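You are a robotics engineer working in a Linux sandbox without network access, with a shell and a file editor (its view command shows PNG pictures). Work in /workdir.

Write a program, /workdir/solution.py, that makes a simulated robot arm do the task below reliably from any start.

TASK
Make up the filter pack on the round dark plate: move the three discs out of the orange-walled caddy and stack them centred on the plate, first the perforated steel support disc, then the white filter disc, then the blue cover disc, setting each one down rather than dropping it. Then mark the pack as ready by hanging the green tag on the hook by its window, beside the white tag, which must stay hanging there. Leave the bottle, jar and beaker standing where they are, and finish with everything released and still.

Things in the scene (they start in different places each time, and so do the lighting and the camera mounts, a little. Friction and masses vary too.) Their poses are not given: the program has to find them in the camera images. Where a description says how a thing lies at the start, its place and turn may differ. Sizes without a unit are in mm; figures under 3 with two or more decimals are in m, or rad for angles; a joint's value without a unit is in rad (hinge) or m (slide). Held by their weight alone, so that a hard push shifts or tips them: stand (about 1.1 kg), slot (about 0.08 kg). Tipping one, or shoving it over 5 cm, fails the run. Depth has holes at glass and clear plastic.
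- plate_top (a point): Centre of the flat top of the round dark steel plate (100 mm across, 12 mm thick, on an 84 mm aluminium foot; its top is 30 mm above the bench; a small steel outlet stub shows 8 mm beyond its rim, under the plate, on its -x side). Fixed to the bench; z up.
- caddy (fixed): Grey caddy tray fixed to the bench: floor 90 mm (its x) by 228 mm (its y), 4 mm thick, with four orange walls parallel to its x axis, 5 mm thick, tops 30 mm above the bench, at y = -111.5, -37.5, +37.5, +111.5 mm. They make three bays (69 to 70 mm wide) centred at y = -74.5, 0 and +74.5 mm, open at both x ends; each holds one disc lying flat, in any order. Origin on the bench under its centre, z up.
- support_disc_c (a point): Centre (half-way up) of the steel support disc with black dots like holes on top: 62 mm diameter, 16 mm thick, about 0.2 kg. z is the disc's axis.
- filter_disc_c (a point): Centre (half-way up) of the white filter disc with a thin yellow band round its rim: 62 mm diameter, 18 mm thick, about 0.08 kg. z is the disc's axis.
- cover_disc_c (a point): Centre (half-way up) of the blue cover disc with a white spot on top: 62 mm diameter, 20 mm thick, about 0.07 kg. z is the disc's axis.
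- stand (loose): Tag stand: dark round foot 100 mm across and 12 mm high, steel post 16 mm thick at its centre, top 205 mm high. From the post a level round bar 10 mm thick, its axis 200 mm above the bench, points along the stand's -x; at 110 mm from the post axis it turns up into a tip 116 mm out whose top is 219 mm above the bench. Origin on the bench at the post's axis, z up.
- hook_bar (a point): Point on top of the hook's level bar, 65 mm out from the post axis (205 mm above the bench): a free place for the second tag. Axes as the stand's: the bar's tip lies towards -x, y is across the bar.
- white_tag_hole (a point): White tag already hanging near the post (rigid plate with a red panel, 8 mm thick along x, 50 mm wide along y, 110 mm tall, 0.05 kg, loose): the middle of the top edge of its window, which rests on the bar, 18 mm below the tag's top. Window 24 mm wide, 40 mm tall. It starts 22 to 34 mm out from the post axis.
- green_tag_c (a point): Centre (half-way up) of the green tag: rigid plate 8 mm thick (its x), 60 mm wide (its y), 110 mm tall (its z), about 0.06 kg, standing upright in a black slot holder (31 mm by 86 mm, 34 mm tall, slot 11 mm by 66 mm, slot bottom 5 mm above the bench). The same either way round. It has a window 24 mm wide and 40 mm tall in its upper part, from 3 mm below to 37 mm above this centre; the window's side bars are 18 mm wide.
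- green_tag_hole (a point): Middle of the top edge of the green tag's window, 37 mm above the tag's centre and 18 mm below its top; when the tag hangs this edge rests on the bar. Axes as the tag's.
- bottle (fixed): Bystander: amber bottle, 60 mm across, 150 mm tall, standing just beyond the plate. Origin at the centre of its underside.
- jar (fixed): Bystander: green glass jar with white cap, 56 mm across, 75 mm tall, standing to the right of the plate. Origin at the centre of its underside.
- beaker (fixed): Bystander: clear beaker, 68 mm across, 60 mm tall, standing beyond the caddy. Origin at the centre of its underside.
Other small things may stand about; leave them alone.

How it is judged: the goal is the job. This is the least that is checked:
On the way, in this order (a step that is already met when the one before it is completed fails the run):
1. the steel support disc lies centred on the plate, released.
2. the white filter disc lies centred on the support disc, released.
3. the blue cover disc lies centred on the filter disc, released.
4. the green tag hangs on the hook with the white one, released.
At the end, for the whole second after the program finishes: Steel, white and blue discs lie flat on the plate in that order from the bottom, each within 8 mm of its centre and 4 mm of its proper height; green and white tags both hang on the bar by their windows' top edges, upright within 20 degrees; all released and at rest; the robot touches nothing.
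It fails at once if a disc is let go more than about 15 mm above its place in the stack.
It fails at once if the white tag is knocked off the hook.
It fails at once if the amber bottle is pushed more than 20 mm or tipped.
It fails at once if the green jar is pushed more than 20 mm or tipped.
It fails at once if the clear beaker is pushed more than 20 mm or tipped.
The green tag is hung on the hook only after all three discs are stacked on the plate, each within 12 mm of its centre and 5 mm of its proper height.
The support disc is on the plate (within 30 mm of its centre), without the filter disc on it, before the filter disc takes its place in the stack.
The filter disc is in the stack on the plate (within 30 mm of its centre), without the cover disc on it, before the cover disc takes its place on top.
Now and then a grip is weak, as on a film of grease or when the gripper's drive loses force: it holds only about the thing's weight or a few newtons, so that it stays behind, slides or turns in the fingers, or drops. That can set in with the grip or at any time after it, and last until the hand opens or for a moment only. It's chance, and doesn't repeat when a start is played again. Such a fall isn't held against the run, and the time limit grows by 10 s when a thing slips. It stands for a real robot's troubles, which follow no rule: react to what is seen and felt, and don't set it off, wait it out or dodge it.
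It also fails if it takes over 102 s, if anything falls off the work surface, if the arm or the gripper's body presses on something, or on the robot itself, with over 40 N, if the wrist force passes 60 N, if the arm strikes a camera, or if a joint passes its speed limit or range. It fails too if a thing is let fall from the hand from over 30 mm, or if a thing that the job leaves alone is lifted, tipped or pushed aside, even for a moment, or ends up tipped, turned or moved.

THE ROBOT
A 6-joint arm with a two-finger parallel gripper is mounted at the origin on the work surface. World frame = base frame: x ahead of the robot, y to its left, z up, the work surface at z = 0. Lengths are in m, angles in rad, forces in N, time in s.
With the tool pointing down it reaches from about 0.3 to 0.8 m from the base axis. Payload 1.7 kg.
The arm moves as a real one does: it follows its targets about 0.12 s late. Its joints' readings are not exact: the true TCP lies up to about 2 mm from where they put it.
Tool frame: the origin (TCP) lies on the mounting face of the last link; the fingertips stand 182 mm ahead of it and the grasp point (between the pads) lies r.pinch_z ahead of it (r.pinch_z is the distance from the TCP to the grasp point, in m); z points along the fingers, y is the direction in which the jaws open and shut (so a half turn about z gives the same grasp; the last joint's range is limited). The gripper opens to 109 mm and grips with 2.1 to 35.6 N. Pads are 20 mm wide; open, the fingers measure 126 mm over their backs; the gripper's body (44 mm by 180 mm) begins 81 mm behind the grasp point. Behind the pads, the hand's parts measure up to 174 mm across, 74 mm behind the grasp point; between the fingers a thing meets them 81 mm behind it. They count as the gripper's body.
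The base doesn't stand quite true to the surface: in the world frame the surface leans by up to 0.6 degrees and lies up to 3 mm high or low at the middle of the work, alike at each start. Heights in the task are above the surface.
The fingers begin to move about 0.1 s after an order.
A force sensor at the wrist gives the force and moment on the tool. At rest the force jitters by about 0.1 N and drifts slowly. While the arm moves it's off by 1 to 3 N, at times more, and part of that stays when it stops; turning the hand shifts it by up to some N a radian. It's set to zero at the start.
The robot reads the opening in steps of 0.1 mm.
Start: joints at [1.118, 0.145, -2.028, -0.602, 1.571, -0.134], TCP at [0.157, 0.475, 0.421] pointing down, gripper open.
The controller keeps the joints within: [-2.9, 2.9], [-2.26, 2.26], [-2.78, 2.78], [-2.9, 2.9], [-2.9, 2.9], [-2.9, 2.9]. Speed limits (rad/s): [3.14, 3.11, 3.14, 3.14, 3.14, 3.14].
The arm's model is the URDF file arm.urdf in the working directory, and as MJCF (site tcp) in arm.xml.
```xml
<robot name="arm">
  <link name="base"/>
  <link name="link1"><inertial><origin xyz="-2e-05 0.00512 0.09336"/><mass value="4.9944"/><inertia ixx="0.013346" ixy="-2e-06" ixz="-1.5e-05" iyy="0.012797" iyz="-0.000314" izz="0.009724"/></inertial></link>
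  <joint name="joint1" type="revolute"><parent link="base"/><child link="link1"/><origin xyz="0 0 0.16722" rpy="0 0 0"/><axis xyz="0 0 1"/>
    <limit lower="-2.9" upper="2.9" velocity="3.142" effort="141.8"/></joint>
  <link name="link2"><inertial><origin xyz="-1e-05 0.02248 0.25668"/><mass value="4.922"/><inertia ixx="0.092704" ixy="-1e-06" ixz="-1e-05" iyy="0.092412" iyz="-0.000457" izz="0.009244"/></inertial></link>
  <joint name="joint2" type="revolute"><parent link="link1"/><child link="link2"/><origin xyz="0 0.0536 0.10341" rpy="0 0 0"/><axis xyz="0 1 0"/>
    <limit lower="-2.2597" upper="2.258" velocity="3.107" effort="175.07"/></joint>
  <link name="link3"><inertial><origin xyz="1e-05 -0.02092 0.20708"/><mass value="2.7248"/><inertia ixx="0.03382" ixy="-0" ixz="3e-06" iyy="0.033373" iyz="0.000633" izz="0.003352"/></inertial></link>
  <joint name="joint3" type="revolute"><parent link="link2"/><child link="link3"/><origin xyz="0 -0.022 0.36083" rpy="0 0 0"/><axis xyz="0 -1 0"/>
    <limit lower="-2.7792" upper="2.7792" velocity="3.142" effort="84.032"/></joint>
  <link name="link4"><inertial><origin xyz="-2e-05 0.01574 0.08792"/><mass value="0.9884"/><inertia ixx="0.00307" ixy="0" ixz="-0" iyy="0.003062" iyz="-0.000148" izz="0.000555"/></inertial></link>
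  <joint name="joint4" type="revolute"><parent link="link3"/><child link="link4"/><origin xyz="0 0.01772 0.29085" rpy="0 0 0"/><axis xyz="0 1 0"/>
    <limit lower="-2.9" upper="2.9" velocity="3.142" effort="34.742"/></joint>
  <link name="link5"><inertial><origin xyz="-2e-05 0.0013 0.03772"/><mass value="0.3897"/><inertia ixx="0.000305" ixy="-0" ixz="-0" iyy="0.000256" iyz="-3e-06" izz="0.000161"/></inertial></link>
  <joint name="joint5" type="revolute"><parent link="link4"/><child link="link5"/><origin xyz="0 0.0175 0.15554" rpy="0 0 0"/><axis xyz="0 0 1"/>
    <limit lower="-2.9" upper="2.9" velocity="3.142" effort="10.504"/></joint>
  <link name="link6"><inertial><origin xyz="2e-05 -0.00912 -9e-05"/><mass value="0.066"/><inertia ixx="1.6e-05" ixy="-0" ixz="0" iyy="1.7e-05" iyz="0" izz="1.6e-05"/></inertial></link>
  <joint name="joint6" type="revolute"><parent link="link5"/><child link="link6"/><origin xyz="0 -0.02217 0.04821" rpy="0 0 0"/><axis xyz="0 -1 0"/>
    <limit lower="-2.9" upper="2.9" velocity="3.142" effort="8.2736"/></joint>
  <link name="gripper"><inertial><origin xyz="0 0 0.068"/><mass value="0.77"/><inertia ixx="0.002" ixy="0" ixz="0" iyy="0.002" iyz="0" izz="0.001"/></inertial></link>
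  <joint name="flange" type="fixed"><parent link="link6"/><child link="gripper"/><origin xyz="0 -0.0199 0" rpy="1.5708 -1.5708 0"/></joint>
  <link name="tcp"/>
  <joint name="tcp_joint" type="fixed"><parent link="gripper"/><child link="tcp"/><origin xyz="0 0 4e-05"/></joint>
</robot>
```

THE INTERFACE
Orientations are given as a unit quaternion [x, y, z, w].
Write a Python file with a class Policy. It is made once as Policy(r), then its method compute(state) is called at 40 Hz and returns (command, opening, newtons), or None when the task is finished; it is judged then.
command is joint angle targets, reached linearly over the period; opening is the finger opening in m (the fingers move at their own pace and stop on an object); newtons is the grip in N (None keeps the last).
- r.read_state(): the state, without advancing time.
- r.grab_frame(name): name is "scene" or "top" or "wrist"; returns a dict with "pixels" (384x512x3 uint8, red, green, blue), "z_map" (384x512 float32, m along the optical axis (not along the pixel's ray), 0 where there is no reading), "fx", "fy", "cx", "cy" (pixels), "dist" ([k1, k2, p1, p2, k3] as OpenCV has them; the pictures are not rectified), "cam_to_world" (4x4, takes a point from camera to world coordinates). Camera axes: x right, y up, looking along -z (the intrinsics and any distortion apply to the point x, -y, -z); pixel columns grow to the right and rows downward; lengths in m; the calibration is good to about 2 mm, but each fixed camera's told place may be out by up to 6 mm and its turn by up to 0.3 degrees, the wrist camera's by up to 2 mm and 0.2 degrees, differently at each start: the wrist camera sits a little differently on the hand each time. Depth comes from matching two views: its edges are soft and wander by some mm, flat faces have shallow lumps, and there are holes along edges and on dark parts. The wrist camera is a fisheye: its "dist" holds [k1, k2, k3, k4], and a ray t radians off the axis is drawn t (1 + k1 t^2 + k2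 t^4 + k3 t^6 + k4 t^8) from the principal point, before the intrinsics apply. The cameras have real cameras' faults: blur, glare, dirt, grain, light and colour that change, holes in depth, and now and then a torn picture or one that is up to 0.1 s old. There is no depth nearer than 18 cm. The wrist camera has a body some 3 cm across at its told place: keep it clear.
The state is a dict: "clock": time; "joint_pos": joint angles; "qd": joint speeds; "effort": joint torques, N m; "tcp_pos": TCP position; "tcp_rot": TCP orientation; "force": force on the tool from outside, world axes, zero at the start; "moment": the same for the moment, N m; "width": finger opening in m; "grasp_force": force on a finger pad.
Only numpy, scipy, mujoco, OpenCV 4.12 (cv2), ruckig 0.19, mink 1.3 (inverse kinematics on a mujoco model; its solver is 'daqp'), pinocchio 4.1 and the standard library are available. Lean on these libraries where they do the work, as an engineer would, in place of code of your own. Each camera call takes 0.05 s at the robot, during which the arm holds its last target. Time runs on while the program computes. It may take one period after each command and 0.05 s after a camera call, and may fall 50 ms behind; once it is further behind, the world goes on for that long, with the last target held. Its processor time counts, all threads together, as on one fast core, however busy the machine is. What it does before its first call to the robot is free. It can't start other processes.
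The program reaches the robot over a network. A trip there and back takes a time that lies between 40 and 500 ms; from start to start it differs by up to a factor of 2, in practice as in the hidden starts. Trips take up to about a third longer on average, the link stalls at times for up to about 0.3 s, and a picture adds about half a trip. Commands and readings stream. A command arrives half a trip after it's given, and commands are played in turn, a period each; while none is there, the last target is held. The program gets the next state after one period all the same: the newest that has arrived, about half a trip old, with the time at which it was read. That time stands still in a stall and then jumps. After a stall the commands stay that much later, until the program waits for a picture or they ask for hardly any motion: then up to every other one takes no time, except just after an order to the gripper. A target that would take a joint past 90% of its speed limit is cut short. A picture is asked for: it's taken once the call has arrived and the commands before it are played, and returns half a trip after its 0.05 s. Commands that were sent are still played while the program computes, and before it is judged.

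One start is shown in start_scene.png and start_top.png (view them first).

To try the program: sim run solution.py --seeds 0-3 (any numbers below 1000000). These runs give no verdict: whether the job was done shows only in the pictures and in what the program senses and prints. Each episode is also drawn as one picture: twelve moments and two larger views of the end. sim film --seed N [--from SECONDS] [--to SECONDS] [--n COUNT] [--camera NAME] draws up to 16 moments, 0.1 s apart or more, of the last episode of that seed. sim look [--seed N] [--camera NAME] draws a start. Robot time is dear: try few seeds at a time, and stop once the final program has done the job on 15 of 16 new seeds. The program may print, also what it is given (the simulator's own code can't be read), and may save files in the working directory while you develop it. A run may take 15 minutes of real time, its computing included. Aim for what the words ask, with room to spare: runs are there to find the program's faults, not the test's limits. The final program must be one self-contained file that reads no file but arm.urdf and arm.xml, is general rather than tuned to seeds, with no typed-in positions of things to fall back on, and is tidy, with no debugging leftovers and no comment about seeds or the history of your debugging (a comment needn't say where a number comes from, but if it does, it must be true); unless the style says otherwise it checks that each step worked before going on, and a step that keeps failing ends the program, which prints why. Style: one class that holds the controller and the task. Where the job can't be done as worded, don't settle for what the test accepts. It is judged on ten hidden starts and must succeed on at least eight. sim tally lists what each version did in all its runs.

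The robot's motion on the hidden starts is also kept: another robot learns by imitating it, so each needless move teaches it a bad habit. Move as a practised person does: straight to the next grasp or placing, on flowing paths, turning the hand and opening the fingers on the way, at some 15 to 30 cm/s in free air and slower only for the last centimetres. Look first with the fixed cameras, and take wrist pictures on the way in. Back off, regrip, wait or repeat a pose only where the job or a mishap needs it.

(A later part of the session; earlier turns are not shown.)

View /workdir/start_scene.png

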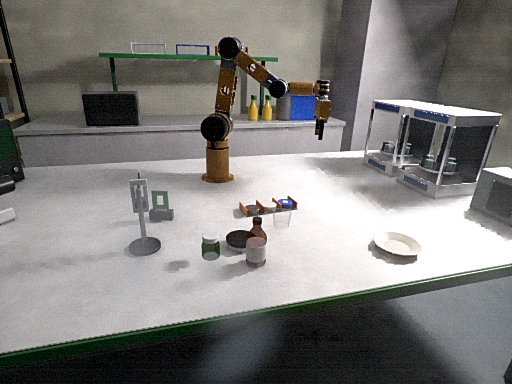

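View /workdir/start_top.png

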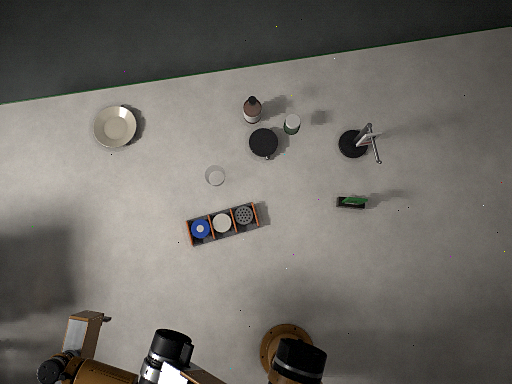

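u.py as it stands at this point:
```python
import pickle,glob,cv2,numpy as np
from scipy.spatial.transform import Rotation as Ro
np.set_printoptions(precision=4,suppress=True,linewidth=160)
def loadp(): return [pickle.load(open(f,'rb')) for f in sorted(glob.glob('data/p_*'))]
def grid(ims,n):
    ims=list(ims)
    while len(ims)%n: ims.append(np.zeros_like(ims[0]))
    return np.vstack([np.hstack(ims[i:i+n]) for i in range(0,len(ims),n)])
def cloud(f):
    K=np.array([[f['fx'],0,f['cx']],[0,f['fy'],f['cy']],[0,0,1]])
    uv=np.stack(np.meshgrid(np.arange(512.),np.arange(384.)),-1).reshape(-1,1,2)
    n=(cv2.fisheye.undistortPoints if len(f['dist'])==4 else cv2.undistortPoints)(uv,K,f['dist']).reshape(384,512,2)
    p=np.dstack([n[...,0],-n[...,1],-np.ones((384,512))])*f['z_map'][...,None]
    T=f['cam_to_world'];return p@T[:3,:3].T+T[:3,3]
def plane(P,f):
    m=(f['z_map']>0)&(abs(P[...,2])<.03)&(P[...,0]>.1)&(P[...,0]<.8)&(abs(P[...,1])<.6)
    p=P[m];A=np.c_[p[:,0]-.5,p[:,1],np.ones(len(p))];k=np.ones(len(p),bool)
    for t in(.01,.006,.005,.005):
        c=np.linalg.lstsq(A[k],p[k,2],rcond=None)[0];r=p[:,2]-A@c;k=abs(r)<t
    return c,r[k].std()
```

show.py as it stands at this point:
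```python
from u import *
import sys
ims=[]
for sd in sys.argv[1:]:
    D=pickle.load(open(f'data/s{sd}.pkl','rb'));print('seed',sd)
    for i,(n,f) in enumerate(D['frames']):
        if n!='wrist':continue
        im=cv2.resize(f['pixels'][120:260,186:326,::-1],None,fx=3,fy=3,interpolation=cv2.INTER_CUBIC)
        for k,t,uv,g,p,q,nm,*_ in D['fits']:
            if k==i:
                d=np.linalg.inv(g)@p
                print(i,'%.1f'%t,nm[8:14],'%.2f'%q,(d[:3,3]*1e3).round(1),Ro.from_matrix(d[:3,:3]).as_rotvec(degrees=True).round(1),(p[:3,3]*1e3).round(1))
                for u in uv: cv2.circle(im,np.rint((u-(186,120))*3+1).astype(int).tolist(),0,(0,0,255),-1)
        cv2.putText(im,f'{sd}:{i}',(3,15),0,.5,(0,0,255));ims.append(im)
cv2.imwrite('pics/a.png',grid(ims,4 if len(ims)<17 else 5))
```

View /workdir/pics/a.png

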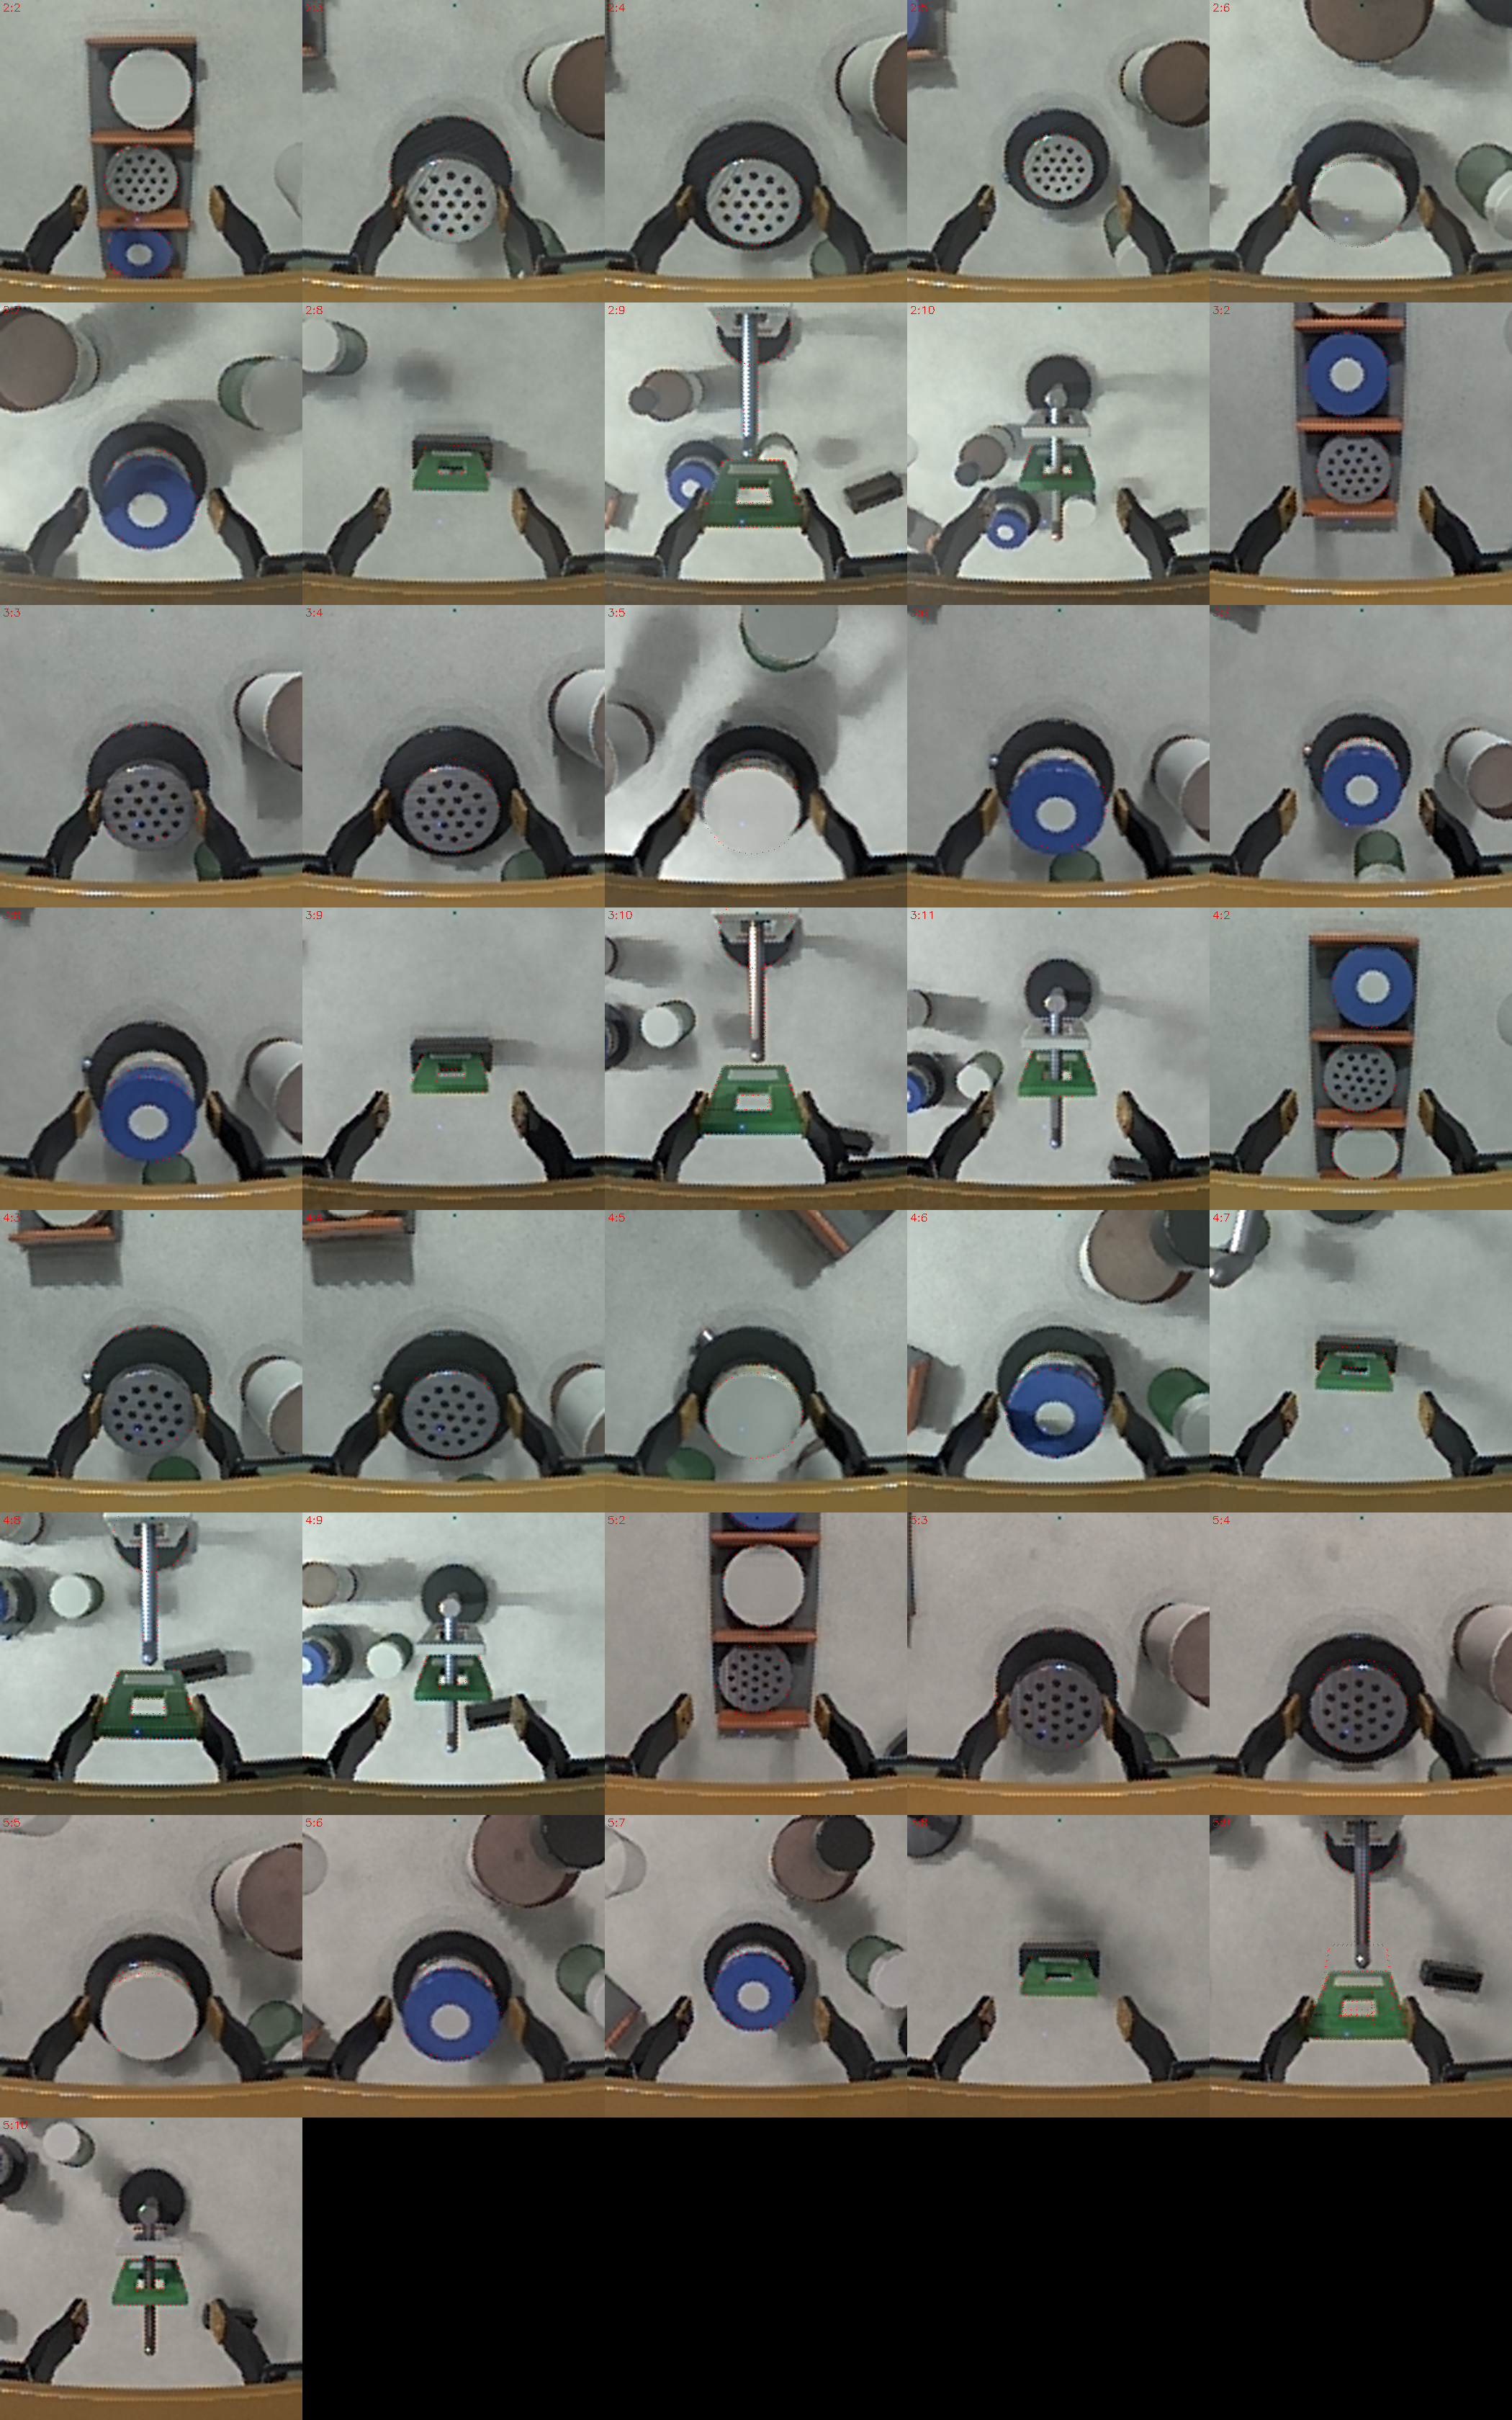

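```bash
cd /workdir; cat > off.py <<'E'
from u import *
exec(''.join(open(f).read() for f in('head.py','task.py','motion.py','vision.py')))
class R:
    def grab_frame(s,n): return s.f
def setup(D,fit):
    p=Policy.__new__(Policy);p.robot=R();p.rays=RAYS;p.__dict__.update(D['things'])
    f=p.robot.f=D['frames'][fit[0]][1];p.bench=f['cam_to_world']@np.diag([1.,-1,-1,1])@np.linalg.inv(fit[7]);p._relevel=lambda x:0
    p.hand=fit[8];p.state=min((l[0] for l in D['log']),key=lambda s:abs(s['clock']-fit[1]))
    return p,p._look('wrist')
RAYS={}
def load(s): return pickle.load(open(f'data/s{s}.pkl','rb'))
def crop(p,v,items,k=7,c=None):
    o=np.array((220,172)) if c is None else c
    im=cv2.resize(p.robot.f['pixels'][o[1]:o[1]+70,o[0]:o[0]+70,::-1],None,fx=k,fy=k,interpolation=0)
    for (ol,P),col in zip(items,((0,0,255),(0,255,255))):
        for u in p._project(v,apply(P,ol(apply(np.linalg.inv(P),v.pose[:3,3]))[0])): cv2.circle(im,np.rint((u-o)*k+k//2).astype(int).tolist(),1,col,-1)
    return im
E
cat > t.py <<'E'
from off import *
ims=[]
for s in(2,3,4,5):
    D=load(s);seen=set()
    for f in D['fits']:
        if 'tag' in f[6] and f[0] not in seen and .175<f[3][2,3]:
            seen.add(f[0]);p,v=setup(D,f);r=v.rgb
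            for g in(1,1.6,2.2):
                v.rgb=r**g
                t,m=p._fit_tag(v,f[3],(0.004,0.003,0.008,0,0.1,0));t,m=p._fit_tag(v,t,(0.004,0.003,0.008,0,0.1,0))
                print(s,g,round(m,2),((np.linalg.inv(f[3])@t)[:3,3]*1e3).round(1))
            ims.append(crop(p,v,[(p._tag_outline,f[3])]))
for s in(2,3,4,5):
    D=load(s)
    for f in D['fits']:
        n={38:'steel',55:'white',74:'blue'}.get(round(f[3][2,3]*1e3))
        if 'round' in f[6] and n:
            p,v=setup(D,f);r=v.rgb;o=[]
            for g in(1,2.2):
                v.rgb=r**g
                t,m=p._fit_disc(v,n,p._seat(n),.012);o+=[round(m,2),((t-p._seat(n))[:3,3]@p.hand[:3,:2]*1e3).round(1)]
            print(s,n,*o)
            if s<4: ims.append(crop(p,v,[(p._disc_outline(n),p._seat(n))]))
cv2.imwrite('pics/a.png',grid(ims[:4]+ims[4:5]+ims[6:],4))
E
python t.py
```

View /workdir/pics/a.png

```text
2 1 0.81 [-1.4 -1.5 -2. ]
2 1.6 0.88 [-2.1 -1.5 -3.2]
2 2.2 0.9 [-2.4 -1.7 -3.9]
3 1 0.92 [-2.7 -1.1 -2.7]
3 1.6 0.97 [-2.1 -1.1 -1.5]
3 2.2 0.97 [-2.2 -0.9 -1.4]
4 1 0.98 [-2.4 -0.9 -3.6]
4 1.6 0.96 [-2.3 -0.8 -3.1]
4 2.2 0.97 [-2.1 -0.8 -2.7]
5 1 0.88 [-1.9 -1.7 -5.9]
5 1.6 0.92 [-1.9 -1.8 -6.1]
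5 2.2 0.92 [-1.8 -1.8 -5.9]
2 steel 0.44 [ 0.6 -0.7] 0.47 [ 1.3 -2.5]
2 steel 0.73 [ 0.8 -1.3] 0.62 [ 0.5 -1. ]
2 white 0.8 [ 1.1 -1. ] 0.73 [ 0.9 -0.5]
2 blue 0.58 [ 4.7 -0.8] 0.61 [ 3.1 -0.5]
3 steel 0.72 [-1.2 -1.1] 0.69 [-1.1 -1. ]
3 white 0.68 [-0.9  0.3] 0.64 [-1.   0.6]
3 blue 0.54 [ 4.9 -2.8] 0.53 [ 4.8 -2.3]
3 blue 0.55 [ 4.3 -2.7] 0.55 [ 4.2 -2.7]
3 blue 0.69 [-4.4 -1.5] 0.3 [ 1.9 -2.6]
4 steel 0.61 [-1.5 -1.9] 0.62 [-1.5 -2.2]
4 white 0.8 [-1.6 -2.5] 0.77 [-1.9 -2.8]
4 blue 0.53 [ 2.9 -0.9] 0.64 [ 1.8 -0.8]
5 steel 0.74 [ 4.3 -1.9] 0.67 [ 4.3 -2.2]
5 white 0.63 [ 2.7 -1.7] 0.73 [ 2.3 -1.6]
5 blue 0.61 [ 5.6 -1.6] 0.48 [ 3.1 -1.5]
5 blue 0.62 [ 4.5 -1.2] 0.6 [ 4.  -0.5]
```

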